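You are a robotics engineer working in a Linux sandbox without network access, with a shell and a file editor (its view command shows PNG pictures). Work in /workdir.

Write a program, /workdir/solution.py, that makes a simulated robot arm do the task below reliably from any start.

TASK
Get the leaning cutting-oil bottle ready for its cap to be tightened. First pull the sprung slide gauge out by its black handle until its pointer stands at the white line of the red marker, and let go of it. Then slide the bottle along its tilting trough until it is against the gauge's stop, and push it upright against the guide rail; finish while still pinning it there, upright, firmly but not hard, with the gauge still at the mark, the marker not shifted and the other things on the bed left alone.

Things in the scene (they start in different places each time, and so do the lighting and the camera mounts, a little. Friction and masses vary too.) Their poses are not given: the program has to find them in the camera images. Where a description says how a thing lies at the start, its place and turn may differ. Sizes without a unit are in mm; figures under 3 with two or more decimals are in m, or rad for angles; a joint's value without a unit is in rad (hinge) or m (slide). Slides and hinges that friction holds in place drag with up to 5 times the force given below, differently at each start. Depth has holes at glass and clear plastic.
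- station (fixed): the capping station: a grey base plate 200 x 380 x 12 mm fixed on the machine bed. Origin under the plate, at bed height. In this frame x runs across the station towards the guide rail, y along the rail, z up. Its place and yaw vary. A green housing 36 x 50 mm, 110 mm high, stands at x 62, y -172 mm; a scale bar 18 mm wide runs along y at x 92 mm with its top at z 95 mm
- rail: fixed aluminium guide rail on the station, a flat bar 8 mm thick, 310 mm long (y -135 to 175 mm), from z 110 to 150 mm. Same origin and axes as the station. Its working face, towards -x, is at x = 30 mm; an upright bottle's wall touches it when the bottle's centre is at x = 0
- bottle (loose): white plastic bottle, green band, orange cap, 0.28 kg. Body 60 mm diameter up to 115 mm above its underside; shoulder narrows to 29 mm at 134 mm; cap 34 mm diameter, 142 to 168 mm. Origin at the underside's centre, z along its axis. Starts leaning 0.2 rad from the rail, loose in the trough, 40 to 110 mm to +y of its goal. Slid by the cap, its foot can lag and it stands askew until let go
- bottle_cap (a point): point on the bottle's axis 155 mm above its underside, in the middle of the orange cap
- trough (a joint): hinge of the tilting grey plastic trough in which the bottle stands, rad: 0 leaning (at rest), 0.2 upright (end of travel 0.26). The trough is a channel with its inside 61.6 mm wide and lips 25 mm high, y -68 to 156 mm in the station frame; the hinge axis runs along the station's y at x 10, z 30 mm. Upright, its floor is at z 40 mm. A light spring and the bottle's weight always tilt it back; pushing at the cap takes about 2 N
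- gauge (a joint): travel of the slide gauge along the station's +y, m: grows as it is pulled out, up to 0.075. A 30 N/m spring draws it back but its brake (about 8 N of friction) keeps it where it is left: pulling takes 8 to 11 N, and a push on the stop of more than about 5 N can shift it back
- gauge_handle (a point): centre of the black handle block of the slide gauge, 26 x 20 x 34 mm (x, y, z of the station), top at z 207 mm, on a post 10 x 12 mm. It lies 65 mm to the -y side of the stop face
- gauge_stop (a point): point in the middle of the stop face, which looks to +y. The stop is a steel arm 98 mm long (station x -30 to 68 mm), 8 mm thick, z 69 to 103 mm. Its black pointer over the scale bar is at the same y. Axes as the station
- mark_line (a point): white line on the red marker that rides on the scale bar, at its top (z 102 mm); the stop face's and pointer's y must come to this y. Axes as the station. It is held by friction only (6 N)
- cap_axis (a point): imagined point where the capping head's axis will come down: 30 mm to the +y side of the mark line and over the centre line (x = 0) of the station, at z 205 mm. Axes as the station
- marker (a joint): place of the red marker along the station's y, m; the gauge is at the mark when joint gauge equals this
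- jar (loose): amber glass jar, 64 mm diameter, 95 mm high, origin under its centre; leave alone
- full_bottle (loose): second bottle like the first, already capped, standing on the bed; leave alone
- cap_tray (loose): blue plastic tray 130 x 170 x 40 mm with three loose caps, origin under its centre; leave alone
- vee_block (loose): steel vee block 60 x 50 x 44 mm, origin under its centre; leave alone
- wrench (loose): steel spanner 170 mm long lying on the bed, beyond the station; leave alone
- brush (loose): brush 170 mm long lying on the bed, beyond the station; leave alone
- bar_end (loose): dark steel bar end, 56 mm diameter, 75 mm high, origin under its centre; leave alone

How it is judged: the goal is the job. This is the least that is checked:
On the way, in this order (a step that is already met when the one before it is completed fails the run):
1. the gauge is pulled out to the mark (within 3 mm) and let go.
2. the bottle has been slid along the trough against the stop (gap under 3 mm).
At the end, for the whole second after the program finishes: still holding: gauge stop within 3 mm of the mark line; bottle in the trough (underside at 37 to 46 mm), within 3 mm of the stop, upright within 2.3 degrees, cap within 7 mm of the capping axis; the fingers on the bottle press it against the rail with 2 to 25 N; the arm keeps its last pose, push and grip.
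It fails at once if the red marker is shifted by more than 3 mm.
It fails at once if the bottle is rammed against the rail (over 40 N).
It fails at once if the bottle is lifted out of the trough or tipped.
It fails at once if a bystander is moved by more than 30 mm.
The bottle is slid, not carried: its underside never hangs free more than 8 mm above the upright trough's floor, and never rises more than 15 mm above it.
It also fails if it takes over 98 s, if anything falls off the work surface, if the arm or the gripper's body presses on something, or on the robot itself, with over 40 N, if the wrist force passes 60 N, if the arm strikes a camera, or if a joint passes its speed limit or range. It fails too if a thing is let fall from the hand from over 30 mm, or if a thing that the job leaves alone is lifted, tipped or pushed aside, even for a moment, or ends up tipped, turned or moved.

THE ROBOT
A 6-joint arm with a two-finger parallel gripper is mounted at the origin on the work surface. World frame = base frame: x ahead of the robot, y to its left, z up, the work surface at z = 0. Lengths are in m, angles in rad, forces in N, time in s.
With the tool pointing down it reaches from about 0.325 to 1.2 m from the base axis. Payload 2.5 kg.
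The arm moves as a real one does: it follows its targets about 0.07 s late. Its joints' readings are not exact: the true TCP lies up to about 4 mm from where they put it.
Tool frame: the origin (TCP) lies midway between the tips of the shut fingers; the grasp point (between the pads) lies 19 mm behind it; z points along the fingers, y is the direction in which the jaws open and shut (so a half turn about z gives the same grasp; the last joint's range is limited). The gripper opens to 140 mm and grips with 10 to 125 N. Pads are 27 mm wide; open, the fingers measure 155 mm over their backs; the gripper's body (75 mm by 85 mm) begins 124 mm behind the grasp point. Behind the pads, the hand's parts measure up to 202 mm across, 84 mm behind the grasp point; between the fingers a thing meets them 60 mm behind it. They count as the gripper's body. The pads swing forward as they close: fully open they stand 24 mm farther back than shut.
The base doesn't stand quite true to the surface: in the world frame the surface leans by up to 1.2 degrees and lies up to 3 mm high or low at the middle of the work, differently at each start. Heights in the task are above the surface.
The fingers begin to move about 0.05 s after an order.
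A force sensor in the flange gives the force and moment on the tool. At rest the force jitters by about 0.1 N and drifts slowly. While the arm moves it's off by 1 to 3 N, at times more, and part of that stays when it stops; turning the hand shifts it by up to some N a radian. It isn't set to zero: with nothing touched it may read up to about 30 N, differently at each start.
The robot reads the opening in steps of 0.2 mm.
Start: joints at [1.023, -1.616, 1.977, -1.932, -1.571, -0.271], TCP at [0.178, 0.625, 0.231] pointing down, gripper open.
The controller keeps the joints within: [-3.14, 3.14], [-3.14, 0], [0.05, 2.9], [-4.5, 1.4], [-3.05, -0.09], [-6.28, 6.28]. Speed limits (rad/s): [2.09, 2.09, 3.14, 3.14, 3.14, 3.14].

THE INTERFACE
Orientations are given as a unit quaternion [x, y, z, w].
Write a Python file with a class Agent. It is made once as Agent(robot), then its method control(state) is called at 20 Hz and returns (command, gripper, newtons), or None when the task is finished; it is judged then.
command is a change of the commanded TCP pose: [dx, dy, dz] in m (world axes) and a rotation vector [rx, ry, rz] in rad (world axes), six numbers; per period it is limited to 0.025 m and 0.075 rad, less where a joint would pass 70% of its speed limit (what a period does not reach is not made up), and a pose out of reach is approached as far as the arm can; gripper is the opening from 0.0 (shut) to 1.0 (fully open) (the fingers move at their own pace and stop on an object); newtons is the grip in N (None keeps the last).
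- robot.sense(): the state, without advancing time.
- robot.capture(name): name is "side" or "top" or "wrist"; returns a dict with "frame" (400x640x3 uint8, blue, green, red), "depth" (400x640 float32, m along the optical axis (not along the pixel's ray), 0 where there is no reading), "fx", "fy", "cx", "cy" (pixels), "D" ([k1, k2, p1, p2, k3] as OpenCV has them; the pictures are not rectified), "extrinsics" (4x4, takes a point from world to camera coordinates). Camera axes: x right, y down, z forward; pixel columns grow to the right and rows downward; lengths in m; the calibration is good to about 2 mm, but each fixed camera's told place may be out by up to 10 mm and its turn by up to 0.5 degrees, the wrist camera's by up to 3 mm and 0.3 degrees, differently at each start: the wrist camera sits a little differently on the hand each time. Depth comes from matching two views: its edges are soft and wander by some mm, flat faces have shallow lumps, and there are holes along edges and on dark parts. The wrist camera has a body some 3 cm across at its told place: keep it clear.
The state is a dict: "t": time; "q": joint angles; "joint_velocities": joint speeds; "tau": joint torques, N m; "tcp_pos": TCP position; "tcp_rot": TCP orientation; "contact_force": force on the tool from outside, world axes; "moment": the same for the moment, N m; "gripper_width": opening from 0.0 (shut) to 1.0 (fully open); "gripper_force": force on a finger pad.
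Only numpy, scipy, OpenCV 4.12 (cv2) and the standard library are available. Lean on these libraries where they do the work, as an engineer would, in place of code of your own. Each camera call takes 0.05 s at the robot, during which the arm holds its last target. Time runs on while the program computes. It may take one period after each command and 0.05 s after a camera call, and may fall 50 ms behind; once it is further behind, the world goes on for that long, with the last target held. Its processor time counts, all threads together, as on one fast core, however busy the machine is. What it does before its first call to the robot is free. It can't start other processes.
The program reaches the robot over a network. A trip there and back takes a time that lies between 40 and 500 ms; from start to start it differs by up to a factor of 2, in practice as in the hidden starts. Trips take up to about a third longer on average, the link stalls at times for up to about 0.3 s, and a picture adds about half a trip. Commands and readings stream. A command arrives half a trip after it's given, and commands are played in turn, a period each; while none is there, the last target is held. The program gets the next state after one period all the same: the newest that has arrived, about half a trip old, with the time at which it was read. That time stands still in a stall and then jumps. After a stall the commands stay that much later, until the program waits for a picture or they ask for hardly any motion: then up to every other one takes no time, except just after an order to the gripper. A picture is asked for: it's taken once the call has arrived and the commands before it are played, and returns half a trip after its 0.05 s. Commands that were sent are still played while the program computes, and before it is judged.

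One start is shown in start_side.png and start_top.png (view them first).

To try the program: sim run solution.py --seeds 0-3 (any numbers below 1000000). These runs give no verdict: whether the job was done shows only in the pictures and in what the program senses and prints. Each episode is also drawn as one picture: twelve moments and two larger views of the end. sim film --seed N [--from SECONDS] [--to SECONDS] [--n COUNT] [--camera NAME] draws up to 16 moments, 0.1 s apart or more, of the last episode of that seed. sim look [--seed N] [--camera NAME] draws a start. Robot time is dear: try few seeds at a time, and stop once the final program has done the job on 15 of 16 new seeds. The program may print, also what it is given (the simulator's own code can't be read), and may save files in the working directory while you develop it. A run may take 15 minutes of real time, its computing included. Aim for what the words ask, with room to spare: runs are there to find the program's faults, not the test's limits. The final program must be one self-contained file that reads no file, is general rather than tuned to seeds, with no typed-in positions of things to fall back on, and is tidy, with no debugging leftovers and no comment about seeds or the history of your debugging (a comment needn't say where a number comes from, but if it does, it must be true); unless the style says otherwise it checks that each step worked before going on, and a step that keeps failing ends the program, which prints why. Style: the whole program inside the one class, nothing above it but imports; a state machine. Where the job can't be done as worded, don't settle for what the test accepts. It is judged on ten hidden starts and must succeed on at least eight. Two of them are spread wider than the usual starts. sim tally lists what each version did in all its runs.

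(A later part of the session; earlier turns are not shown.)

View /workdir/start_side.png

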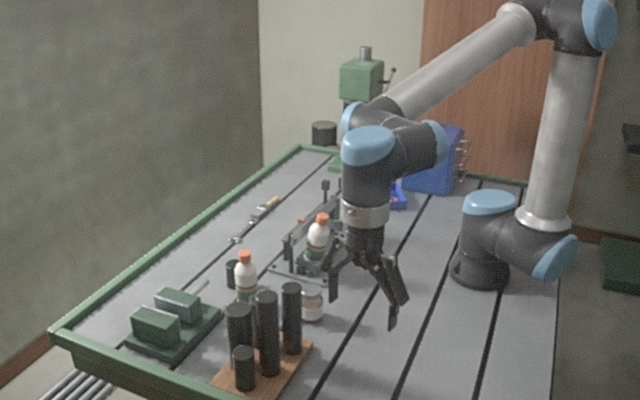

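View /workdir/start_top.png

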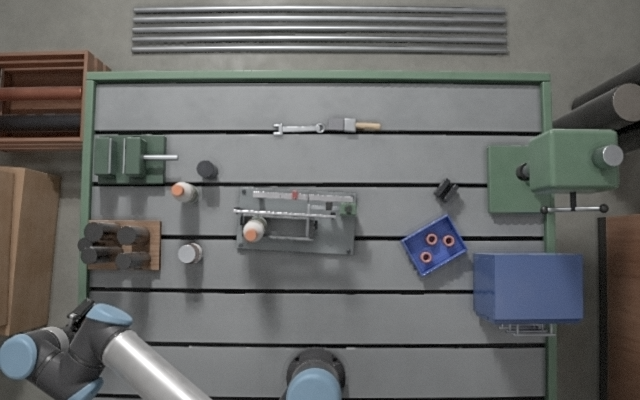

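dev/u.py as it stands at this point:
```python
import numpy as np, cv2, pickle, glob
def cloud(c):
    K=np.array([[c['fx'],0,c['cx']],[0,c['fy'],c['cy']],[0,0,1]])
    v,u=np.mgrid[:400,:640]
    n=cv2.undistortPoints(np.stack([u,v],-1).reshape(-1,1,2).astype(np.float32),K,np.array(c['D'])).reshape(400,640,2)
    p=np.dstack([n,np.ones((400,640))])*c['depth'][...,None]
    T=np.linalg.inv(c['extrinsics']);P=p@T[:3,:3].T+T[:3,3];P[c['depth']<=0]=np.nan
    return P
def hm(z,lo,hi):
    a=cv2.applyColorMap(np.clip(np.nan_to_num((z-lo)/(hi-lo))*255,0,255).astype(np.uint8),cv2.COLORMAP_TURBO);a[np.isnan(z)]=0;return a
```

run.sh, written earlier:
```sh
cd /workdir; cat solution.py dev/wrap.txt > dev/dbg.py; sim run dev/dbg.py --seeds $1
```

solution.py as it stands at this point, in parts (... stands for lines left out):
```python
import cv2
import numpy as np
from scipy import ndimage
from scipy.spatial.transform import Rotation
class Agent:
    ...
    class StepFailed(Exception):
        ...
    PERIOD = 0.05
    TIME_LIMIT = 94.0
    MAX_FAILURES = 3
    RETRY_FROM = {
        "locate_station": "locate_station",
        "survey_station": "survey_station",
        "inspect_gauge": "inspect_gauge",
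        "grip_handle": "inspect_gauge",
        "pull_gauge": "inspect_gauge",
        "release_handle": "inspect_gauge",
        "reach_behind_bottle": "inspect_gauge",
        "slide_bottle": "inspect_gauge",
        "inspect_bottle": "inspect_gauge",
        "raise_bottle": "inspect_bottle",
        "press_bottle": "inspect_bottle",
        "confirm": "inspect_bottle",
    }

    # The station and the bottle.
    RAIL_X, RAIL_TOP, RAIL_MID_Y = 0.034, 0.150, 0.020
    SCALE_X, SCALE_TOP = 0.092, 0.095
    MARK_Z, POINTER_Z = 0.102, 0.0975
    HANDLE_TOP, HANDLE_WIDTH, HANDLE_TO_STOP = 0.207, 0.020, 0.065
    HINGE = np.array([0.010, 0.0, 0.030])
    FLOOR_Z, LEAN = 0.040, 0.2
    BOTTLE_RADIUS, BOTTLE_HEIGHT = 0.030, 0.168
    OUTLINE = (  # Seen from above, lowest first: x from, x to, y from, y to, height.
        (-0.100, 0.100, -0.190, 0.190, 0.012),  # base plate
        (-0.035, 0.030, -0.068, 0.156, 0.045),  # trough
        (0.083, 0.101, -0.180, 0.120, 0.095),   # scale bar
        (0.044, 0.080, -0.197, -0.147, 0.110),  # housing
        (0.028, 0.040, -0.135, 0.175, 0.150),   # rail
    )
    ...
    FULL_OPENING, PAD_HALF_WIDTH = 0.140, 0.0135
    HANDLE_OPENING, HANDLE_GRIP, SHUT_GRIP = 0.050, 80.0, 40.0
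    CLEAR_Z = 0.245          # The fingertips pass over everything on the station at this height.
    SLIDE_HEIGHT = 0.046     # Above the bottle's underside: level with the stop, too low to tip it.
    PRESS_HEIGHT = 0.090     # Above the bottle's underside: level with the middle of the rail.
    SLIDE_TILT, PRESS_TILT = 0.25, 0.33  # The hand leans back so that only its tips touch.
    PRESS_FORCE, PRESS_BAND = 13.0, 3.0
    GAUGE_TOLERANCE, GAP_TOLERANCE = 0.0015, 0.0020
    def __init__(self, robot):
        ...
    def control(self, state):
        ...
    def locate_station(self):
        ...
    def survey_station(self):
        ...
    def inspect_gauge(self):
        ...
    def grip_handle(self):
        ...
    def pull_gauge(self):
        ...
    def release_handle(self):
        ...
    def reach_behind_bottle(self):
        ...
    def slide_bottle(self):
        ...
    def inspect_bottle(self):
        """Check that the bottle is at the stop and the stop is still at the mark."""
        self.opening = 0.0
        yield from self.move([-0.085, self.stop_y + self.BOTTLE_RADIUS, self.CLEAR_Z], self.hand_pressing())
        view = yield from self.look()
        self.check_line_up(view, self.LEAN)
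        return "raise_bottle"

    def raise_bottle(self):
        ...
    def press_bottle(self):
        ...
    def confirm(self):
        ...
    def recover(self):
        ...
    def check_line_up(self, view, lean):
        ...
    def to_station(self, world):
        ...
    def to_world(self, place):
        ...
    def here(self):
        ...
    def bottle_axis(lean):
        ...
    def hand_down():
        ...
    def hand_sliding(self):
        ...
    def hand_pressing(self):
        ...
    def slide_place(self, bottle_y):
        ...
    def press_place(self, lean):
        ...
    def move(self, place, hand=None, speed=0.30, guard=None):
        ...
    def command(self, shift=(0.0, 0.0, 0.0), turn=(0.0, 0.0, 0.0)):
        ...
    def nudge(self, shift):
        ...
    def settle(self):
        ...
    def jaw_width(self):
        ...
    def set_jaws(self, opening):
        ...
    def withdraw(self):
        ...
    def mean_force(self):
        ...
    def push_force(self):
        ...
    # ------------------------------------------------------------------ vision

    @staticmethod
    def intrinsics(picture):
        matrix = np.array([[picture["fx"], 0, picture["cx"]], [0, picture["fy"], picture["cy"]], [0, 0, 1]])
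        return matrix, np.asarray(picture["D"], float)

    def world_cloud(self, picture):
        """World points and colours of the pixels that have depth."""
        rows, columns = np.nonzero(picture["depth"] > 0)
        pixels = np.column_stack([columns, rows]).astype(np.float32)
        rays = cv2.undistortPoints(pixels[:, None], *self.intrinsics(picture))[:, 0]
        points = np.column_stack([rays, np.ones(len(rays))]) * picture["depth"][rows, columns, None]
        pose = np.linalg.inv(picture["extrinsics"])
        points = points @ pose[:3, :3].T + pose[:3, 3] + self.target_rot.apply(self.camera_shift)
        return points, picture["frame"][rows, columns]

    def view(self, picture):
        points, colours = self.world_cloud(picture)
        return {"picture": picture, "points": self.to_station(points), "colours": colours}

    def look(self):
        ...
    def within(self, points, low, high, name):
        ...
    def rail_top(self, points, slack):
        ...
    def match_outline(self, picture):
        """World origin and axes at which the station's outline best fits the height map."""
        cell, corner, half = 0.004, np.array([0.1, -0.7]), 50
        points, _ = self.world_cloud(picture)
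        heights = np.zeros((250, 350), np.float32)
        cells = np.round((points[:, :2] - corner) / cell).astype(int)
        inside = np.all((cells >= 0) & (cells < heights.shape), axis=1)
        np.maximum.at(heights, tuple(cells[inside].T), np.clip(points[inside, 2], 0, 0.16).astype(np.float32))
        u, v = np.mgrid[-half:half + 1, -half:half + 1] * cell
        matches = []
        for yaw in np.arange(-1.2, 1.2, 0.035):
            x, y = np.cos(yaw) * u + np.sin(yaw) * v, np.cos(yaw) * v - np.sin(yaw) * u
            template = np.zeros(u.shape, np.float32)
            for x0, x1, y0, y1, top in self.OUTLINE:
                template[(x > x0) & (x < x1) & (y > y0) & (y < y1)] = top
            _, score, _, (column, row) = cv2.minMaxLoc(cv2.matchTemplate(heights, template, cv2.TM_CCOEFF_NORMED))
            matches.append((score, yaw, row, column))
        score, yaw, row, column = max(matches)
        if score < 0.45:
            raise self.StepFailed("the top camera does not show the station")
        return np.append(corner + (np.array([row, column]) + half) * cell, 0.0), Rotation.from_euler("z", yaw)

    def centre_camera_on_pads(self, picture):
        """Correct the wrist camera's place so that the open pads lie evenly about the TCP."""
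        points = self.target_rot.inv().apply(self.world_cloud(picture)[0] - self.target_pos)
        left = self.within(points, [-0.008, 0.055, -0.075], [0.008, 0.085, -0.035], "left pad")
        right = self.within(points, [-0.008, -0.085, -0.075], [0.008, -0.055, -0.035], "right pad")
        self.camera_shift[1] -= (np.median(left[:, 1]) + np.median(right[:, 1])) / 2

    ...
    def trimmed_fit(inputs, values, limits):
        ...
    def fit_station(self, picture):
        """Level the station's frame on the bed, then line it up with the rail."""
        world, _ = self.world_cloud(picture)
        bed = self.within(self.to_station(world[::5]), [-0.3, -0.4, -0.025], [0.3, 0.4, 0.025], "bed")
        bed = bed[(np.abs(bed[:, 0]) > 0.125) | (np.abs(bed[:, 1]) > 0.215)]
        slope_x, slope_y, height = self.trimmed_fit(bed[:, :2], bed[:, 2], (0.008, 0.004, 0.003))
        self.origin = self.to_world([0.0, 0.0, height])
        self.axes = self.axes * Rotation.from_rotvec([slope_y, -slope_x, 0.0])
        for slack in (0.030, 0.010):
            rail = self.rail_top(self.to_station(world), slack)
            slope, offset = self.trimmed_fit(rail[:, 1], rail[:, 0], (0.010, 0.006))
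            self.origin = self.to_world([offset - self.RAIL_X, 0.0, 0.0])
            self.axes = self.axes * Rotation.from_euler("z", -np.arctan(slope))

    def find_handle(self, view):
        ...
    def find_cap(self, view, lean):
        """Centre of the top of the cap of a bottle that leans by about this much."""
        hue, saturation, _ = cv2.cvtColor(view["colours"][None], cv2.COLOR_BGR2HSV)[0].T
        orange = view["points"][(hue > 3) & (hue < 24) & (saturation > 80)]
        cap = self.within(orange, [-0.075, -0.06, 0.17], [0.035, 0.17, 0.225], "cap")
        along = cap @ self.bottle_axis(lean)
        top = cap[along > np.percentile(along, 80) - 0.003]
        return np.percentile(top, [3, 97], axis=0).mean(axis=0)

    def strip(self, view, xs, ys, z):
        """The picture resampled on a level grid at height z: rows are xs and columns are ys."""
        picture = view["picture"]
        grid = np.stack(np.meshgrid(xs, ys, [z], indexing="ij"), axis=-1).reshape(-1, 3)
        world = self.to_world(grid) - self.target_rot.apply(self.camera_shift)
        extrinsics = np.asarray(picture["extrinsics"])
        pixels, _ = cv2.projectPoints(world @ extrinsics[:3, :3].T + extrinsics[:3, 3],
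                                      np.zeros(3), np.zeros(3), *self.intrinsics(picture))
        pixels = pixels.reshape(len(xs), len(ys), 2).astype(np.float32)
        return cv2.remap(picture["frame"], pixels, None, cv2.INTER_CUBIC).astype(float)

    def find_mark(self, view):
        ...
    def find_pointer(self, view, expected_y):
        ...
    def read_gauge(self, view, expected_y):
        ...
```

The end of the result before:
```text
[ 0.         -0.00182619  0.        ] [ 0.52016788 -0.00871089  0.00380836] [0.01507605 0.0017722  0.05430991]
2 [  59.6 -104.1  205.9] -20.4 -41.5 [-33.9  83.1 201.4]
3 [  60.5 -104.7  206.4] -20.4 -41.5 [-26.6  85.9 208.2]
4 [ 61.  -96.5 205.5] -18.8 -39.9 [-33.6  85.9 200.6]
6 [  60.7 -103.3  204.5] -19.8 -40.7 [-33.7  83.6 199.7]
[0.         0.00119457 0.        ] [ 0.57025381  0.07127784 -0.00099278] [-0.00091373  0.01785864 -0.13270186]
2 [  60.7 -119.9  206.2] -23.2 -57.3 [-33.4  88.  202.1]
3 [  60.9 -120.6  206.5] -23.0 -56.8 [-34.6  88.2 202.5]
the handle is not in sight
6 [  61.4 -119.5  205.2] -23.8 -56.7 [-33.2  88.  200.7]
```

```bash
cd /workdir; bash dev/run.sh 0-0
```

```text
seed 0: ran (66.81 s, 0.16 s of it while the program computed)
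  peaks (forces smoothed over 0.04 s; joint_speed as a share of its limit): {'wrist_N': 11.38, 'joint_speed': 0.5}
  printed:
    [0.0] locate_station
    [3.6] survey_station
       st [ 0.52  -0.009  0.004] [0.015 0.002 0.054] cam [ 0.  -1.7  0. ]
    [4.6] inspect_gauge
       mark -20.6 stop -41.7 (exp -39.3)
    [5.6] grip_handle
    [8.7] pull_gauge
       mark -20.2 stop -23.6 (exp -21.6)
       mark -20.2 stop -20.4 (exp -18.2)
    [13.2] release_handle
    [14.3] inspect_gauge
       mark -20.2 stop -20.3 (exp -17.7)
    [15.3] reach_behind_bottle
       cap [-33.8  85.8 200.5] tcp [-44.6 124.7 245. ]
    [20.2] slide_bottle
       cap [-35.5  48.8 210.5] tcp [-7.3 60.8 77.7]
    slide_bottle failed: the hand met 10 N
    [32.7] inspect_gauge
       mark -20.6 stop -22.1 (exp -19.5)
    [35.1] reach_behind_bottle
       cap [-34.9  12.8 200.5] tcp [-44.8 122.9 245. ]
    [40.3] slide_bottle
       cap [-35.2  39.6 210.4] tcp [-8.5 55.9 77.6]
    slide_bottle failed: the hand met 8 N
    [44.7] inspect_gauge
       mark -20.4 stop -24.2 (exp -22.2)
    [47.1] grip_handle
    [50.1] pull_gauge
       mark -20.2 stop -23.4 (exp -21.4)
       mark -20.2 stop -20.4 (exp -18.2)
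    [53.7] release_handle
    [54.9] inspect_gauge
       mark -20.2 stop -20.3 (exp -17.9)
    [55.9] reach_behind_bottle
       cap [-35.2  14.4 200.5] tcp [-44.6 124.7 245. ]
    [61.0] slide_bottle
       cap [-35.2  43.  210.4] tcp [-8.8 57.4 77.7]
    slide_bottle failed: the hand met 8 N
    Giving up: slide_bottle failed 3 times.
seed 0 drawn, picture: /workdir/pics/film_4_0.png
1 run
```

```bash
cd /workdir; python3 -c "
import sys;sys.path.insert(0,'dev')
from u import *
np.set_printoptions(suppress=True,linewidth=150)
log,views=pickle.load(open(sorted(glob.glob('data/r_*'))[-1],'rb'))
for s,st,tp,F,p,h in log[::2]:
  if 6.5<st['t']<14 or 20<st['t']<32: print(s[:8],round(st['t'],2),F.round(1),(p*1e3).round(1),(h*1e3).round(1),round(st['gripper_width']*140,1),round(st['gripper_force'],1))
w=[v[1] for v in views[:7]][1:]
cv2.imwrite('/tmp/a.png',np.vstack([np.hstack([c['frame'] for c in w[i:i+2]]) for i in (0,2,4)]))
cv2.imwrite('/tmp/b.png',hm(cloud(w[5])[...,2],0,.25))
"
```

View /tmp/a.png

View /tmp/b.png

```text
grip_han 6.57 [ 10.6   5.3 -21.1] [ 49.9 -88.4 245. ] [  60. -105.  245.] 50.1 0.0
grip_han 6.67 [0. 0. 0.] [ 56.3 -98.9 245. ] [  60.4 -105.7  244.6] 50.1 0.0
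grip_han 6.77 [-1.2 -0.7 -0.3] [  59.7 -104.6  245. ] [  60.4 -105.7  241.8] 50.1 0.0
grip_han 6.87 [-1.7  0.9  0.4] [  60.5 -105.8  244.6] [  60.4 -105.7  236.5] 50.1 0.0
grip_han 6.97 [-1.8  0.2  0.8] [  60.5 -105.8  242.2] [  60.4 -105.7  228.9] 50.1 0.0
grip_han 7.07 [-1.6  0.4  1. ] [  60.5 -105.8  237.2] [  60.4 -105.7  219.9] 50.1 0.0
grip_han 7.17 [-0.6  1.2  1.9] [  60.5 -105.8  229.9] [  60.4 -105.7  210. ] 50.1 0.0
grip_han 7.27 [-1.5  1.2  0.6] [  60.5 -105.8  221. ] [  60.4 -105.7  200.1] 50.1 0.0
grip_han 7.37 [-0.8  0.7  0.7] [  60.5 -105.8  211.2] [  60.4 -105.7  191.1] 50.1 0.0
grip_han 7.47 [-0.8  0.6  0.1] [  60.4 -105.7  201.3] [  60.4 -105.7  183.5] 50.1 0.0
grip_han 7.57 [-0.8  0.7 -0.1] [  60.4 -105.7  192.1] [  60.4 -105.7  178.2] 50.1 0.0
grip_han 7.66 [-1.   0.4 -0.1] [  60.4 -105.7  185. ] [  60.4 -105.7  175.4] 50.1 0.0
grip_han 7.77 [-0.7  0.8 -0.2] [  60.3 -105.7  178.8] [  60.4 -105.7  175. ] 50.1 0.0
grip_han 7.87 [-0.6  0.3  0.4] [  60.3 -105.7  175.6] [  60.4 -105.7  175. ] 50.1 0.0
grip_han 7.97 [-0.8  0.2  0.3] [  60.3 -105.7  174.9] [  60.4 -105.7  175. ] 50.1 0.0
grip_han 8.07 [-0.7  0.4  0.6] [  60.4 -105.7  175. ] [  60.4 -105.7  175. ] 50.1 0.0
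grip_han 8.17 [-0.7  0.4  0.5] [  60.4 -105.7  175. ] [  60.4 -105.7  175. ] 50.1 0.0
grip_han 8.27 [-0.7  0.7  0.5] [  60.4 -105.7  175. ] [  60.4 -105.7  175. ] 27.7 0.0
grip_han 8.37 [-4.3  2.2  7. ] [  60.5 -105.7  175.3] [  60.4 -105.7  175. ] 17.2 79.9
grip_han 8.47 [-4.3  2.3  7.2] [  60.5 -105.7  175.3] [  60.4 -105.7  175. ] 17.2 79.9
grip_han 8.57 [-4.1  2.4  7.1] [  60.5 -105.7  175.3] [  60.4 -105.7  175. ] 17.2 79.9
grip_han 8.67 [-4.2  2.1  7. ] [  60.5 -105.7  175.3] [  60.4 -105.7  175. ] 17.2 79.9
pull_gau 8.77 [-4.2  2.3  6.8] [  60.5 -105.7  175.3] [  60.4 -105.3  175. ] 17.2 79.9
pull_gau 8.87 [-4.2  1.9  6.8] [  60.5 -105.7  175.3] [  60.4 -104.1  175. ] 17.2 79.9
pull_gau 8.97 [-4.2 -3.9  5.1] [  60.5 -105.6  175.3] [  60.4 -102.1  175. ] 17.2 79.7
pull_gau 9.07 [-3.8 -9.2  2.3] [  60.5 -104.9  175.4] [ 60.4 -99.7 175. ] 17.2 79.6
pull_gau 9.16 [-2.9 -8.2  2.2] [  60.5 -103.3  175.4] [ 60.4 -96.9 175. ] 17.2 79.6
pull_gau 9.27 [-2.7 -8.4  2.5] [  60.5 -100.7  175.3] [ 60.4 -94.  175. ] 17.2 79.5
pull_gau 9.37 [-1.8 -8.3  0.9] [ 60.5 -98.  175.3] [ 60.4 -91.4 175. ] 17.2 79.5
pull_gau 9.45 [-2.7 -8.6  0.9] [ 60.5 -95.6 175.3] [ 60.4 -89.2 175. ] 17.2 79.5
pull_gau 9.57 [-2.  -8.4  0.7] [ 60.5 -92.7 175.3] [ 60.4 -87.5 175. ] 17.2 79.5
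pull_gau 9.67 [-2.8 -9.9  1.1] [ 60.5 -91.2 175.3] [ 60.4 -86.7 175. ] 17.2 79.5
pull_gau 9.77 [-2.4 -9.   0.6] [ 60.5 -89.3 175.3] [ 60.4 -86.6 175. ] 17.2 79.5
pull_gau 9.86 [-2.  -8.9  0.4] [ 60.5 -88.1 175.3] [ 60.4 -86.6 175. ] 17.2 79.5
pull_gau 9.97 [-2.  -9.5  0.5] [ 60.5 -87.4 175.3] [ 60.4 -86.6 175. ] 17.2 79.5
pull_gau 10.07 [-1.8 -9.7  1.2] [ 60.5 -87.4 175.3] [ 60.4 -86.6 175. ] 17.2 79.5
pull_gau 10.17 [-2.1 -9.3  1.1] [ 60.5 -87.4 175.3] [ 60.4 -86.6 175. ] 17.2 79.5
pull_gau 10.27 [-1.8 -9.   0.9] [ 60.5 -87.4 175.3] [ 60.4 -86.6 175. ] 17.2 79.5
pull_gau 10.37 [-2.1 -9.2  1.2] [ 60.5 -87.4 175.3] [ 60.4 -86.6 175. ] 17.2 79.5
pull_gau 10.47 [-1.5 -9.1  1.3] [ 60.5 -87.4 175.3] [ 60.4 -86.6 175. ] 17.2 79.5
pull_gau 10.56 [-2.1 -9.1  1.3] [ 60.5 -87.4 175.3] [ 60.4 -86.6 175. ] 17.2 79.5
pull_gau 10.66 [-1.5 -9.5  1.1] [ 60.5 -87.4 175.3] [ 60.4 -86.6 175. ] 17.2 79.5
pull_gau 10.77 [-1.8 -9.1  1.3] [ 60.5 -87.4 175.3] [ 60.4 -86.6 175. ] 17.2 79.5
pull_gau 10.87 [-1.6 -9.2  1.1] [ 60.5 -87.4 175.3] [ 60.4 -86.6 175. ] 17.2 79.5
pull_gau 10.97 [-1.9 -9.1  1.2] [ 60.5 -87.4 175.3] [ 60.4 -86.6 175. ] 17.2 79.5
pull_gau 11.07 [-1.7 -9.   1. ] [ 60.5 -87.4 175.3] [ 60.4 -86.6 175. ] 17.2 79.5
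pull_gau 11.17 [-2.1 -9.3  1.2] [ 60.5 -87.4 175.3] [ 60.4 -86.6 175. ] 17.2 79.5
pull_gau 11.27 [-1.8 -9.2  1. ] [ 59.6 -87.4 175.3] [ 59.5 -86.1 175. ] 17.2 79.5
pull_gau 11.55 [-1.5 -9.   1.2] [ 59.6 -87.4 175.3] [ 59.5 -83.7 175. ] 17.2 79.5
pull_gau 11.65 [-1.8 -9.6  1.4] [ 59.6 -86.8 175.3] [ 59.5 -83.2 175. ] 17.2 79.5
pull_gau 11.75 [-1.  -9.7  0.1] [ 59.6 -84.7 175.3] [ 59.5 -83.2 175. ] 17.2 79.5
pull_gau 11.85 [-1.  -9.1 -0.3] [ 59.6 -84.  175.3] [ 59.5 -83.2 175. ] 17.2 79.4
pull_gau 11.95 [-0.7 -9.1 -0.7] [ 59.6 -84.  175.3] [ 59.5 -83.2 175. ] 17.2 79.4
pull_gau 12.05 [-1.1 -8.8 -0.3] [ 59.6 -84.  175.3] [ 59.5 -83.2 175. ] 17.2 79.4
pull_gau 12.14 [-0.9 -8.8 -0.4] [ 59.6 -84.  175.3] [ 59.5 -83.2 175. ] 17.2 79.4
pull_gau 12.25 [-0.6 -8.8 -0.2] [ 59.6 -84.  175.3] [ 59.5 -83.2 175. ] 17.2 79.4
pull_gau 12.34 [-0.7 -9.  -0.4] [ 59.6 -84.  175.3] [ 59.5 -83.2 175. ] 17.2 79.4
pull_gau 12.45 [-0.9 -8.9 -0.1] [ 59.6 -84.  175.3] [ 59.5 -83.2 175. ] 17.2 79.4
pull_gau 12.55 [-0.8 -8.9 -0.1] [ 59.6 -84.  175.3] [ 59.5 -83.2 175. ] 17.2 79.4
pull_gau 12.65 [-0.7 -8.8 -0. ] [ 59.6 -84.  175.3] [ 59.5 -83.2 175. ] 17.2 79.4
pull_gau 12.75 [-1.  -8.9 -0.1] [ 59.6 -84.  175.3] [ 59.5 -83.2 175. ] 17.2 79.4
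pull_gau 12.85 [-1.  -8.9 -0.2] [ 59.6 -84.  175.3] [ 59.5 -83.2 175. ] 17.2 79.4
pull_gau 12.95 [-1.1 -8.8 -0.4] [ 59.6 -84.  175.3] [ 59.5 -83.2 175. ] 17.2 79.4
pull_gau 13.05 [-0.8 -8.9 -0.2] [ 59.6 -84.  175.3] [ 59.5 -83.2 175. ] 17.2 79.4
release_ 13.15 [-0.6 -8.9 -0.3] [ 59.6 -84.  175.3] [ 59.5 -83.2 175. ] 17.2 79.4
release_ 13.44 [-1.  -8.7 -0.4] [ 59.6 -84.  175.3] [ 59.5 -83.2 175. ] 17.2 79.4
release_ 13.54 [-1.  1.  0.] [ 59.4 -83.5 175. ] [ 59.5 -83.2 175. ] 27.1 0.0
release_ 13.64 [-0.5 -0.4 -0.2] [ 59.5 -83.2 175. ] [ 59.5 -83.2 175.9] 49.2 0.0
release_ 13.74 [-0.4 -0.3  0.1] [ 59.5 -83.2 175. ] [ 59.5 -83.2 182.6] 50.1 0.0
release_ 13.84 [-1.2 -0.3 -0.8] [ 59.4 -83.1 175.8] [ 59.5 -83.2 194.8] 50.1 0.0
release_ 13.94 [-2.7  0.5 -1.2] [ 59.2 -83.1 181.6] [ 59.5 -83.2 210. ] 50.1 0.0
reach_be 20.02 [ 1. -0. -1.] [-12.2 138.9  93.6] [ -9.4 138.9  80.5] 0.0 0.0
reach_be 20.12 [ 0.5 -0.3 -0.7] [-10.7 138.9  86.2] [ -8.9 138.9  78. ] 0.0 0.0
slide_bo 20.23 [-0.1 -0.2 -1.4] [ -9.7 138.9  81. ] [ -8.9 138.9  77.7] 0.0 0.0
slide_bo 20.32 [ 1.  -0.1 -1.1] [ -9.1 138.9  78.2] [ -8.9 138.9  77.7] 0.0 0.0
slide_bo 20.43 [ 0.8 -0.9 -1.2] [ -9.  138.9  77.6] [ -8.9 138.9  77.7] 0.0 0.0
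slide_bo 20.52 [ 1.1 -0.7 -0.6] [ -8.9 138.9  77.6] [ -8.9 138.9  77.7] 0.0 0.0
slide_bo 20.62 [ 1.  -0.3 -0.9] [ -8.9 138.9  77.7] [ -8.9 138.9  77.7] 0.0 0.0
slide_bo 20.73 [-0.3  0.2  0. ] [ -8.9 138.9  77.7] [ -8.9 138.7  77.7] 0.0 0.0
slide_bo 20.82 [0.1 0.  0. ] [ -8.9 138.9  77.7] [ -8.9 138.1  77.7] 0.0 0.0
slide_bo 20.93 [-0.4  0.2 -0.4] [ -8.9 138.7  77.7] [ -8.9 137.1  77.7] 0.0 0.0
slide_bo 21.02 [-0.4  0.7  0.1] [ -8.9 138.2  77.7] [ -8.9 135.7  77.7] 0.0 0.0
slide_bo 21.12 [-0.5  0.6  0.1] [ -8.9 137.2  77.7] [ -8.9 134.   77.7] 0.0 0.0
slide_bo 21.23 [0.2 0.5 0.6] [ -8.9 135.9  77.7] [ -8.9 131.9  77.7] 0.0 0.0
slide_bo 21.32 [-0.6  1.1 -0. ] [ -8.9 134.2  77.7] [ -8.9 129.5  77.7] 0.0 0.0
slide_bo 21.43 [ 0.3  1.7 -0.1] [ -8.9 132.1  77.7] [ -8.9 126.8  77.7] 0.0 0.0
slide_bo 21.52 [-0.7  1.8 -0.5] [ -8.9 129.8  77.7] [ -8.9 123.8  77.7] 0.0 0.0
slide_bo 21.62 [-0.2  0.6 -0.6] [ -8.9 127.1  77.7] [ -8.9 120.5  77.7] 0.0 0.0
slide_bo 21.73 [-0.5  1.4  0.2] [ -8.9 124.1  77.7] [ -8.9 117.1  77.7] 0.0 0.3
slide_bo 21.82 [1.1 2.  0.3] [ -8.8 121.   77.8] [ -8.9 113.4  77.7] -0.0 0.5
slide_bo 21.93 [0.4 2.3 1.3] [ -8.8 117.5  77.8] [ -8.9 109.6  77.7] -0.0 0.5
slide_bo 22.02 [0.4 2.1 0. ] [ -8.8 114.2  77.8] [ -8.9 105.8  77.7] -0.0 0.5
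slide_bo 22.12 [0.4 1.6 0.2] [ -8.8 110.2  77.8] [ -8.9 101.8  77.7] -0.0 0.6
slide_bo 22.15 [ 0.2  2.2 -0.2] [ -8.7 109.2  77.8] [-8.9 97.9 77.7] -0.0 0.6
slide_bo 22.15 [ 0.2  2.2 -0.2] [ -8.7 109.2  77.8] [-8.9 93.9 77.7] -0.0 0.6
slide_bo 22.43 [0.9 3.2 0.6] [ -8.7 103.8  77.8] [-8.9 90.1 77.7] -0.0 0.6
slide_bo 22.52 [0.7 2.3 0.3] [ -8.7 101.4  77.8] [-8.9 86.3 77.7] -0.0 0.6
slide_bo 22.62 [-0.1  1.5  0. ] [-8.7 97.5 77.8] [-8.9 82.7 77.7] -0.0 0.6
slide_bo 22.73 [0.1 1.5 0. ] [-8.7 93.5 77.8] [-8.9 79.2 77.7] -0.0 0.6
slide_bo 22.82 [0.6 3.5 0.2] [-8.7 89.7 77.8] [-8.9 76.  77.7] -0.0 0.6
slide_bo 22.92 [0.1 2.  1.1] [-8.7 86.2 77.8] [-8.9 73.  77.7] -0.0 0.6
slide_bo 23.02 [-0.3  1.9  1.2] [-8.7 82.6 77.8] [-8.9 70.2 77.7] -0.0 0.6
slide_bo 23.12 [-0.2  1.9  1.4] [-8.7 78.9 77.8] [-8.9 67.8 77.7] -0.0 0.6
slide_bo 23.23 [-0.9  3.   1.2] [-8.7 75.6 77.8] [-8.9 65.7 77.7] -0.0 0.6
slide_bo 23.32 [0.  2.3 0.6] [-8.7 72.7 77.8] [-8.9 64.  77.7] -0.0 0.6
slide_bo 23.43 [0.2 2.1 1.1] [-8.7 70.  77.8] [-8.9 62.6 77.7] -0.0 0.6
slide_bo 23.52 [0.  2.3 1. ] [-8.7 67.6 77.8] [-8.9 61.6 77.7] -0.0 0.6
slide_bo 23.62 [0.  1.2 0.5] [-8.7 65.6 77.8] [-8.9 61.  77.7] -0.0 0.6
slide_bo 23.73 [-0.5  1.3  1.3] [-8.7 63.9 77.8] [-8.9 60.8 77.7] -0.0 0.6
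slide_bo 23.81 [-0.1  1.9  0.9] [-8.7 62.7 77.8] [-8.9 60.8 77.7] -0.0 0.6
slide_bo 23.93 [-0.   1.7  0.5] [-8.7 61.6 77.8] [-8.9 60.8 77.7] -0.0 0.6
slide_bo 24.02 [-0.2  2.3  0.3] [-8.7 61.1 77.8] [-8.9 60.8 77.7] -0.0 0.6
slide_bo 24.06 [-0.1  1.8  0. ] [-8.7 61.  77.8] [-8.9 60.8 77.7] -0.0 0.6
slide_bo 24.06 [-0.1  1.8  0. ] [-8.7 61.  77.8] [-8.9 60.8 77.7] -0.0 0.6
slide_bo 24.32 [0.2 1.6 0.5] [-8.7 60.9 77.8] [-8.9 60.8 77.7] -0.0 0.5
slide_bo 24.42 [0.1 1.7 0.3] [-8.7 60.9 77.8] [-8.9 60.8 77.7] -0.0 0.5
slide_bo 24.52 [0.1 1.6 0.3] [-8.8 60.9 77.8] [-8.9 60.8 77.7] -0.0 0.5
slide_bo 24.62 [0.1 1.9 0.2] [-8.7 60.9 77.8] [-8.9 60.8 77.7] -0.0 0.5
slide_bo 24.72 [0.1 1.6 0. ] [-8.7 60.9 77.8] [-8.9 60.8 77.7] -0.0 0.5
slide_bo 24.82 [0.2 1.7 0.2] [-8.7 60.9 77.8] [-8.9 60.8 77.7] -0.0 0.5
slide_bo 24.93 [0.  1.8 0.3] [-8.8 60.9 77.8] [-8.9 60.8 77.7] -0.0 0.5
slide_bo 25.02 [0.3 1.7 0.2] [-8.8 60.9 77.8] [-8.9 60.8 77.7] -0.0 0.5
slide_bo 25.12 [0.2 1.5 0.4] [-8.7 60.9 77.8] [-8.9 60.8 77.7] -0.0 0.5
slide_bo 25.23 [0.2 1.7 0.2] [-8.7 60.9 77.8] [-8.9 60.8 77.7] -0.0 0.5
slide_bo 25.54 [0.1 1.7 0.4] [-7.2 60.9 77.8] [-7.3 60.8 77.7] -0.0 0.5
slide_bo 25.64 [0.  2.  0.1] [-7.2 60.9 77.8] [-7.3 60.6 77.7] -0.0 0.5
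slide_bo 25.74 [0.4 2.2 0.8] [-7.2 60.8 77.8] [-7.3 60.3 77.7] -0.0 0.7
slide_bo 25.84 [-0.2  2.   0.8] [-7.2 60.6 77.8] [-7.3 59.8 77.7] -0.0 0.6
slide_bo 25.94 [0.1 1.7 0.8] [-7.2 60.3 77.8] [-7.3 59.3 77.7] -0.0 0.6
slide_bo 26.04 [-0.   1.8  1.7] [-7.2 59.9 77.8] [-7.3 58.6 77.7] -0.0 0.6
slide_bo 26.14 [0.3 1.6 0.9] [-7.2 59.4 77.8] [-7.3 57.8 77.7] -0.0 0.6
slide_bo 26.24 [-0.6  1.6  1.1] [-7.2 58.7 77.8] [-7.3 57.  77.7] -0.0 0.6
slide_bo 26.34 [-0.4  1.5  0.6] [-7.2 57.9 77.8] [-7.3 56.  77.7] -0.0 0.6
slide_bo 26.44 [-0.5  1.4  1.1] [-7.2 57.1 77.8] [-7.3 54.9 77.7] -0.0 0.6
slide_bo 26.54 [-0.4  2.   1.2] [-7.2 56.1 77.8] [-7.3 53.8 77.7] -0.0 0.6
slide_bo 26.64 [-0.6  1.6  0.7] [-7.2 55.  77.8] [-7.3 52.6 77.7] -0.0 0.6
slide_bo 26.74 [-0.6  1.6  0.8] [-7.2 53.9 77.8] [-7.3 51.3 77.7] -0.0 0.6
slide_bo 26.84 [-0.9  2.   1.6] [-7.2 52.7 77.8] [-7.3 49.9 77.7] -0.0 1.1
slide_bo 26.92 [-1.6  9.7  4. ] [-7.1 52.  77.8] [-7.3 50.  77.7] -0.0 4.6
slide_bo 26.92 [-1.6  9.7  4. ] [-7.1 52.  77.8] [-7.3 50.3 77.7] -0.0 4.6
slide_bo 27.13 [-1.2  9.7  3.9] [-7.1 50.4 77.8] [-7.3 50.8 77.7] -0.0 4.6
slide_bo 27.23 [-1.4  9.4  3.6] [-7.1 50.5 77.8] [-7.4 51.5 77.7] -0.0 4.2
slide_bo 27.34 [-0.3  5.9  2.5] [-7.1 50.7 77.8] [-7.4 52.4 77.7] -0.0 2.5
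slide_bo 27.43 [0.3 2.6 1.6] [-7.2 51.  77.8] [-7.4 53.4 77.7] -0.0 0.9
slide_bo 27.54 [ 0.   0.8 -0.1] [-7.3 51.6 77.7] [-7.4 54.7 77.7] -0.0 0.0
slide_bo 27.64 [-0.7  0.9 -0.4] [-7.4 52.4 77.7] [-7.4 56.1 77.7] -0.0 0.0
slide_bo 27.74 [-0.7  0.3 -0.4] [-7.4 53.5 77.7] [-7.5 57.7 77.7] -0.0 0.0
slide_bo 27.84 [-1.   0.6 -0. ] [-7.4 54.8 77.7] [-7.5 59.5 77.7] -0.0 0.0
slide_bo 27.94 [-1.1  0.1 -0.1] [-7.4 56.2 77.7] [-7.5 61.4 77.7] -0.0 0.0
slide_bo 28.04 [-0.5  0.3  0.7] [-7.5 57.8 77.7] [-7.6 63.5 77.7] -0.0 0.0
slide_bo 28.14 [-0.2  1.  -0.4] [-7.5 59.6 77.7] [-7.6 65.7 77.7] -0.0 0.0
slide_bo 28.23 [-0.8  0.2 -0.7] [-7.5 61.4 77.7] [-7.6 68.  77.7] 0.0 0.0
slide_bo 28.34 [-0.2  0.7  0.4] [-7.6 63.6 77.7] [-7.7 70.5 77.7] 0.0 0.0
slide_bo 28.42 [-0.9  0.6  0.6] [-7.6 65.2 77.7] [-7.7 73.  77.7] -0.0 0.0
slide_bo 28.42 [-0.9  0.6  0.6] [-7.6 65.2 77.7] [-7.8 75.7 77.7] -0.0 0.0
slide_bo 28.42 [-0.9  0.6  0.6] [-7.6 65.2 77.7] [-7.8 78.4 77.7] -0.0 0.0
slide_bo 28.74 [-0.   0.7 -0. ] [-7.7 70.5 77.7] [-7.9 81.2 77.7] -0.0 0.0
slide_bo 28.84 [-0.6  0.9 -0.7] [-7.7 71.9 77.7] [-7.9 84.1 77.7] 0.0 0.0
slide_bo 28.94 [0.1 0.4 0.8] [-7.8 74.5 77.7] [-8.  87.  77.7] 0.0 0.0
slide_bo 29.04 [-0.4  0.3 -0.4] [-7.8 77.2 77.7] [-8.  90.  77.7] 0.0 0.0
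slide_bo 29.14 [ 0.  -0.4  0.3] [-7.8 80.  77.7] [-8.1 92.9 77.7] 0.0 0.0
slide_bo 29.24 [-0.5 -0.3 -0.4] [-7.9 82.8 77.7] [-8.1 95.9 77.7] 0.0 0.0
slide_bo 29.34 [-0.5  0.9  0.6] [-8.  85.7 77.7] [-8.2 98.9 77.7] -0.0 0.0
slide_bo 29.44 [-0.4  0.4 -0.2] [-8.  88.6 77.7] [ -8.2 101.8  77.7] 0.0 0.0
slide_bo 29.54 [-1.2  1.5 -0.3] [-8.  91.6 77.7] [ -8.3 104.7  77.7] 0.0 0.0
slide_bo 29.64 [-0.1  0.5 -1.3] [-8.1 94.6 77.7] [ -8.3 107.6  77.7] 0.0 0.0
slide_bo 29.73 [-0.3  0.9 -0.1] [-8.2 97.3 77.7] [ -8.4 110.4  77.7] 0.0 0.0
slide_bo 29.84 [-0.4  0.3  0.1] [ -8.2 100.5  77.7] [ -8.4 113.1  77.7] 0.0 0.0
slide_bo 29.94 [-0.4  0.7 -0.3] [ -8.3 103.4  77.7] [ -8.5 115.8  77.7] 0.0 0.0
slide_bo 30.04 [-0.3 -0.4  0.1] [ -8.3 106.3  77.7] [ -8.5 118.3  77.7] -0.0 0.0
slide_bo 30.14 [-0.2  0.6  1. ] [ -8.3 109.2  77.7] [ -8.6 120.8  77.7] 0.0 0.0
slide_bo 30.15 [-0.6  0.4  0.6] [ -8.4 109.4  77.7] [ -8.6 123.1  77.7] 0.0 0.0
slide_bo 30.34 [ 0.2  0.4 -0.4] [ -8.5 114.6  77.7] [ -8.6 125.3  77.7] 0.0 0.0
slide_bo 30.44 [ 0.3 -0.1  0.1] [ -8.5 117.2  77.7] [ -8.7 127.4  77.7] 0.0 0.0
slide_bo 30.54 [-0.3  0.1  0.3] [ -8.5 119.7  77.7] [ -8.7 129.3  77.7] 0.0 0.0
slide_bo 30.64 [-0.8  0.5 -0.2] [ -8.6 122.1  77.7] [ -8.7 131.1  77.7] 0.0 0.0
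slide_bo 30.74 [-1.2  1.4  0.4] [ -8.6 124.4  77.7] [ -8.8 132.7  77.7] 0.0 0.0
slide_bo 30.84 [-0.   0.6  0.6] [ -8.7 126.5  77.7] [ -8.8 134.1  77.7] 0.0 0.0
slide_bo 30.93 [-0.8  0.3  0.4] [ -8.7 128.3  77.7] [ -8.8 135.4  77.7] 0.0 0.0
slide_bo 31.04 [-0.3 -0.1 -0.4] [ -8.7 130.3  77.7] [ -8.8 136.4  77.7] 0.0 0.0
slide_bo 31.14 [-0.2  0.5  0.6] [ -8.8 132.   77.7] [ -8.9 137.3  77.7] -0.0 0.0
slide_bo 31.24 [ 0.2  0.7 -0.7] [ -8.8 133.5  77.7] [ -8.9 138.   77.7] 0.0 0.0
slide_bo 31.34 [-0.5  0.1  0.1] [ -8.8 134.8  77.7] [ -8.9 138.5  77.7] 0.0 0.0
slide_bo 31.43 [-0.3  0.  -0.1] [ -8.8 135.9  77.7] [ -8.9 138.8  77.7] 0.0 0.0
slide_bo 31.54 [-0.5  0.5  0.5] [ -8.8 136.9  77.7] [ -8.9 138.9  77.7] 0.0 0.0
slide_bo 31.63 [-0.6  0.4  0.3] [ -8.9 137.7  77.7] [ -9.6 138.9  81. ] 0.0 0.0
slide_bo 31.74 [-0.6  0.6  0.3] [ -8.9 138.3  77.7] [-11.5 138.9  90.7] 0.0 0.0
slide_bo 31.82 [-0.2  0.4  0.5] [ -8.9 138.6  77.7] [-14.6 138.9 106. ] 0.0 0.0
slide_bo 31.82 [-0.2  0.4  0.5] [ -8.9 138.6  77.7] [-18.6 138.9 125.6] 0.0 0.0
```

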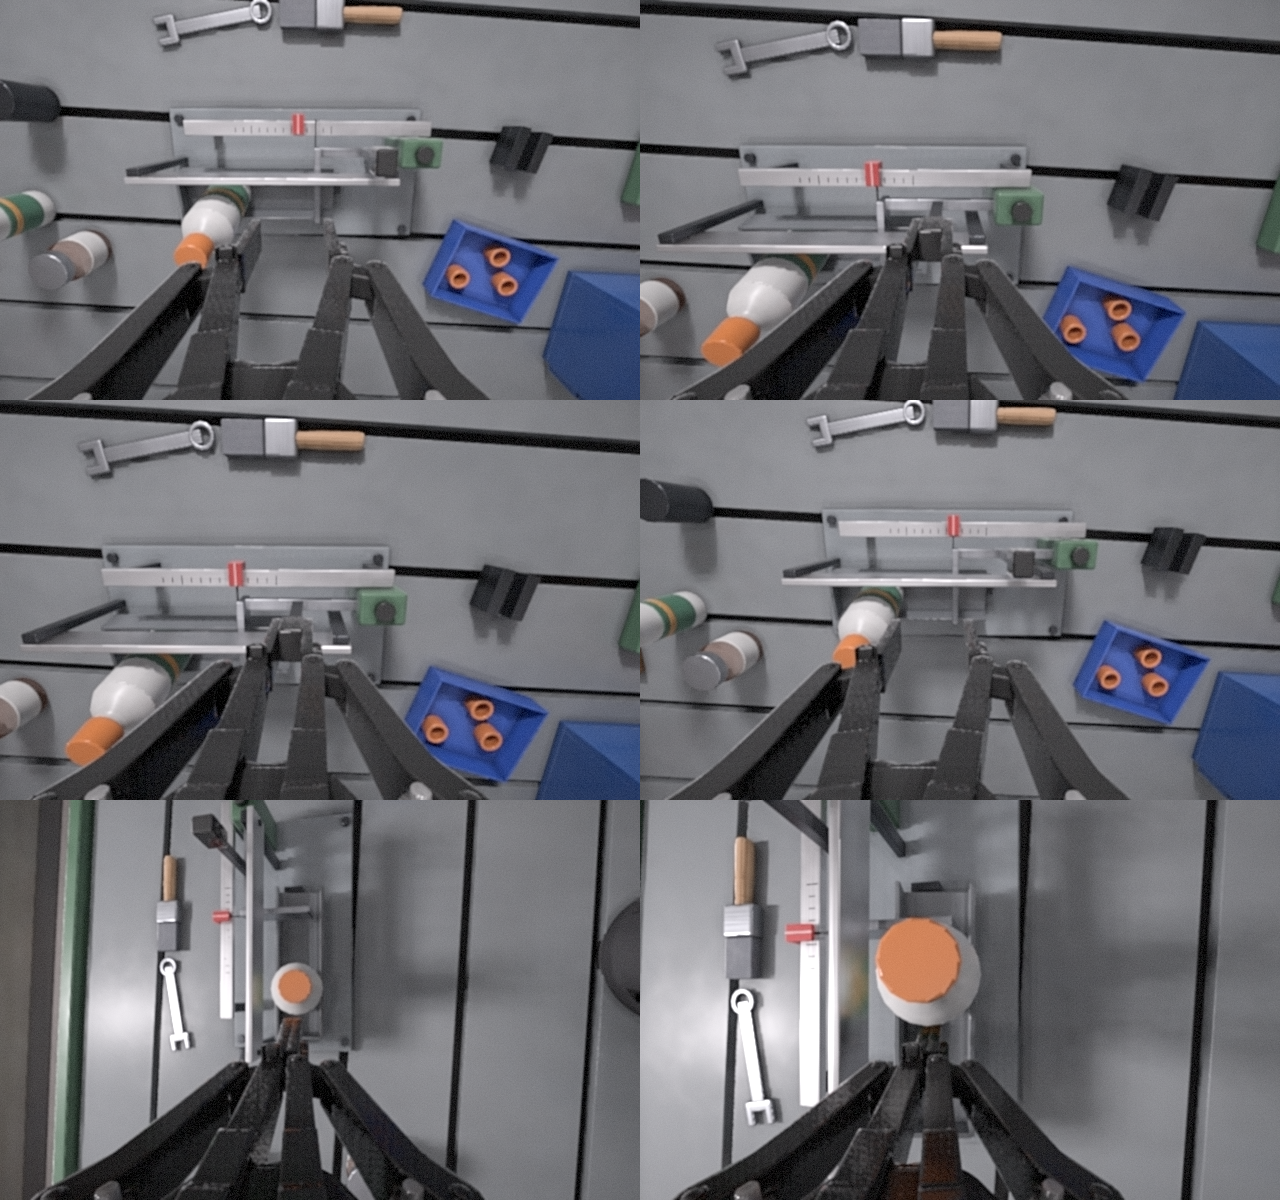

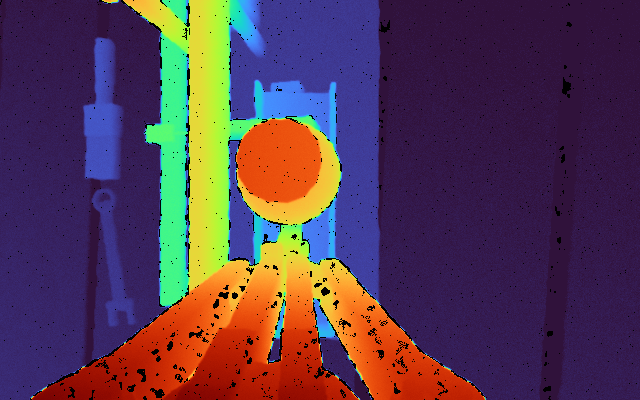

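```bash
cd /workdir; python3 - <<'E'
import re
s=open('solution.py').read()
s=s.replace('''        """World points and colours of the pixels that have depth."""
        rows, columns = np.nonzero(picture["depth"] > 0)
''','''        """World points of the pixels that have depth (and lie in the mask)."""
        rows, columns = np.nonzero((picture["depth"] > 0) & mask)
''').replace('def world_cloud(self, picture):','def world_cloud(self, picture, mask=True):')
s=s.replace('''        points = points @ pose[:3, :3].T + pose[:3, 3] + self.target_rot.apply(self.camera_shift)
        return points, picture["frame"][rows, columns]
''','''        return points @ pose[:3, :3].T + pose[:3, 3] + self.target_rot.apply(self.camera_shift)
''')
s=s.replace('''        points, colours = self.world_cloud(picture)
        return {"picture": picture, "points": self.to_station(points), "colours": colours}
''','''        return {"picture": picture, "points": self.to_station(self.world_cloud(picture))}
''').replace('points, _ = self.world_cloud','points = self.world_cloud').replace('world, _ = self.world_cloud','world = self.world_cloud').replace('self.world_cloud(picture)[0]','self.world_cloud(picture)')
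a=s.index('        hue, saturation, _ =');b=s.index('        along = cap @')
s=s[:a]+'''        hue, saturation, value = cv2.split(cv2.cvtColor(view["picture"]["frame"], cv2.COLOR_BGR2HSV))
        orange = ndimage.binary_opening((hue > 3) & (hue < 24) & (saturation > 80) & (value > 90), iterations=2)
        labels, _ = ndimage.label(orange)
        sizes = np.bincount(labels[view["picture"]["depth"] > 0], minlength=1)
        for label in np.argsort(-sizes[1:]) + 1:
            if sizes[label] < 100:
                break
            cap = self.to_station(self.world_cloud(view["picture"], labels == label))
            middle = np.median(cap, axis=0)
            if np.all((middle > [-0.06, -0.06, 0.185]) & (middle < [0.02, 0.16, 0.218])):
                along = cap @ self.bottle_axis(lean)
                top = cap[np.abs(along - np.percentile(along, 75)) < 0.003]
                return np.percentile(top, [3, 97], axis=0).mean(axis=0)
        raise self.StepFailed("the cap is not in sight")

'''+s[s.index('    def strip('):]
open('solution.py','w').write(s)
E
cat > dev/t2.py <<'E'
import sys;sys.path[:0]=['dev','.']
from u import *
from solution import *
np.set_printoptions(suppress=True,linewidth=170)
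for f in sys.argv[1:]:
  log,views=pickle.load(open(f,'rb'))
  class Rb:
    def sense(s): return log[0][1]
  a=Agent(Rb())
  for i,(n,c,a.origin,a.axes,a.target_pos,a.target_rot,a.camera_shift) in enumerate(views):
    v=a.view(c);sh=np.array([np.median(a.rail_top(v['points'],.012)[:,0])-.034,0,0]);a.origin=a.to_world(sh);v=a.view(c)
    P=v['points'];cam=a.to_station(np.linalg.inv(c['extrinsics'])[:3,3])
    bar=P[(P>[.086,-.08,.085]).all(1)&(P<[.098,.1,.099]).all(1)]
    print(i,n[:10],'cam',(cam*1e3).round(0),'sh %.1f barz %.1f'%(sh[0]*1e3,np.median(bar[:,2])*1e3),end=' ')
    try:
        m=a.find_mark(v);print('mark %.1f'%(m*1e3),end=' ')
        cap=a.find_cap(v,0 if n=='confirm' else .06 if n=='raise_bottle' else .2);print('cap',(cap*1e3).round(1),end=' ')
        p=a.find_pointer(v,m);print('ptr %.1f gap %.1f'%(p*1e3,(cap[1]-.03-p)*1e3))
    except a.StepFailed as e: print(e)
E
python3 dev/t2.py data/r_*
```

```text
0 survey_sta cam [ 63.  -9. 480.] sh 0.0 barz 94.8 mark -20.6 cap [-34.1  82.4 201.5] the pointer is not in sight
1 inspect_ga cam [ 91. -39. 469.] sh 0.5 barz 95.0 mark -20.6 cap [-30.3  83.  202.7] the pointer is not in sight
2 pull_gauge cam [ 141. -104.  399.] sh 0.9 barz 95.5 mark -20.2 cap [-33.8  82.3 202.8] ptr -23.6 gap 75.9
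3 pull_gauge cam [ 141. -101.  399.] sh 0.0 barz 95.5 mark -20.2 cap [-33.1  82.8 203.1] ptr -20.4 gap 73.2
4 inspect_ga cam [ 92. -20. 469.] sh -0.7 barz 95.0 mark -20.2 cap [-30.8  87.6 203. ] ptr -20.2 gap 77.8
5 reach_behi cam [-108.  101.  474.] sh -0.4 barz 94.9 mark -18.6 cap [-33.8  85.8 200.5] ptr -18.0 gap 73.8
6 slide_bott cam [-71.  38. 307.] sh -1.6 barz 94.7 mark -18.8 cap [-34.9  21.7 200.4] ptr -18.4 gap 10.1
7 inspect_ga cam [ 90. -18. 469.] sh 1.7 barz 94.9 mark -20.6 cap [-35.2   8.9 201.6] ptr -22.0 gap 0.9
8 reach_behi cam [-109.  100.  474.] sh -0.2 barz 94.9 mark -18.8 cap [-34.9  12.9 200.5] ptr -20.0 gap 2.9
9 slide_bott cam [-72.  33. 306.] sh -1.5 barz 94.8 mark -18.8 cap [-34.8  12.  200.4] ptr -20.0 gap 2.0
10 inspect_ga cam [ 90. -20. 469.] sh 1.7 barz 94.9 mark -20.4 cap [-35.2   6.7 201.8] ptr -24.2 gap 0.9
11 pull_gauge cam [ 141. -104.  399.] sh 1.1 barz 95.5 mark -20.2 the cap is not in sight
12 pull_gauge cam [ 141. -101.  399.] sh -0.1 barz 95.5 mark -20.2 the cap is not in sight
13 inspect_ga cam [ 92. -20. 469.] sh -0.8 barz 94.8 mark -20.2 cap [-35.2  10.7 202. ] ptr -20.2 gap 0.9
14 reach_behi cam [-108.  101.  474.] sh -0.4 barz 94.9 mark -18.6 cap [-35.3  14.4 200.5] ptr -18.2 gap 2.6
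15 slide_bott cam [-73.  34. 307.] sh -1.5 barz 94.8 mark -18.8 cap [-34.9  13.6 200.4] ptr -18.4 gap 2.0
```

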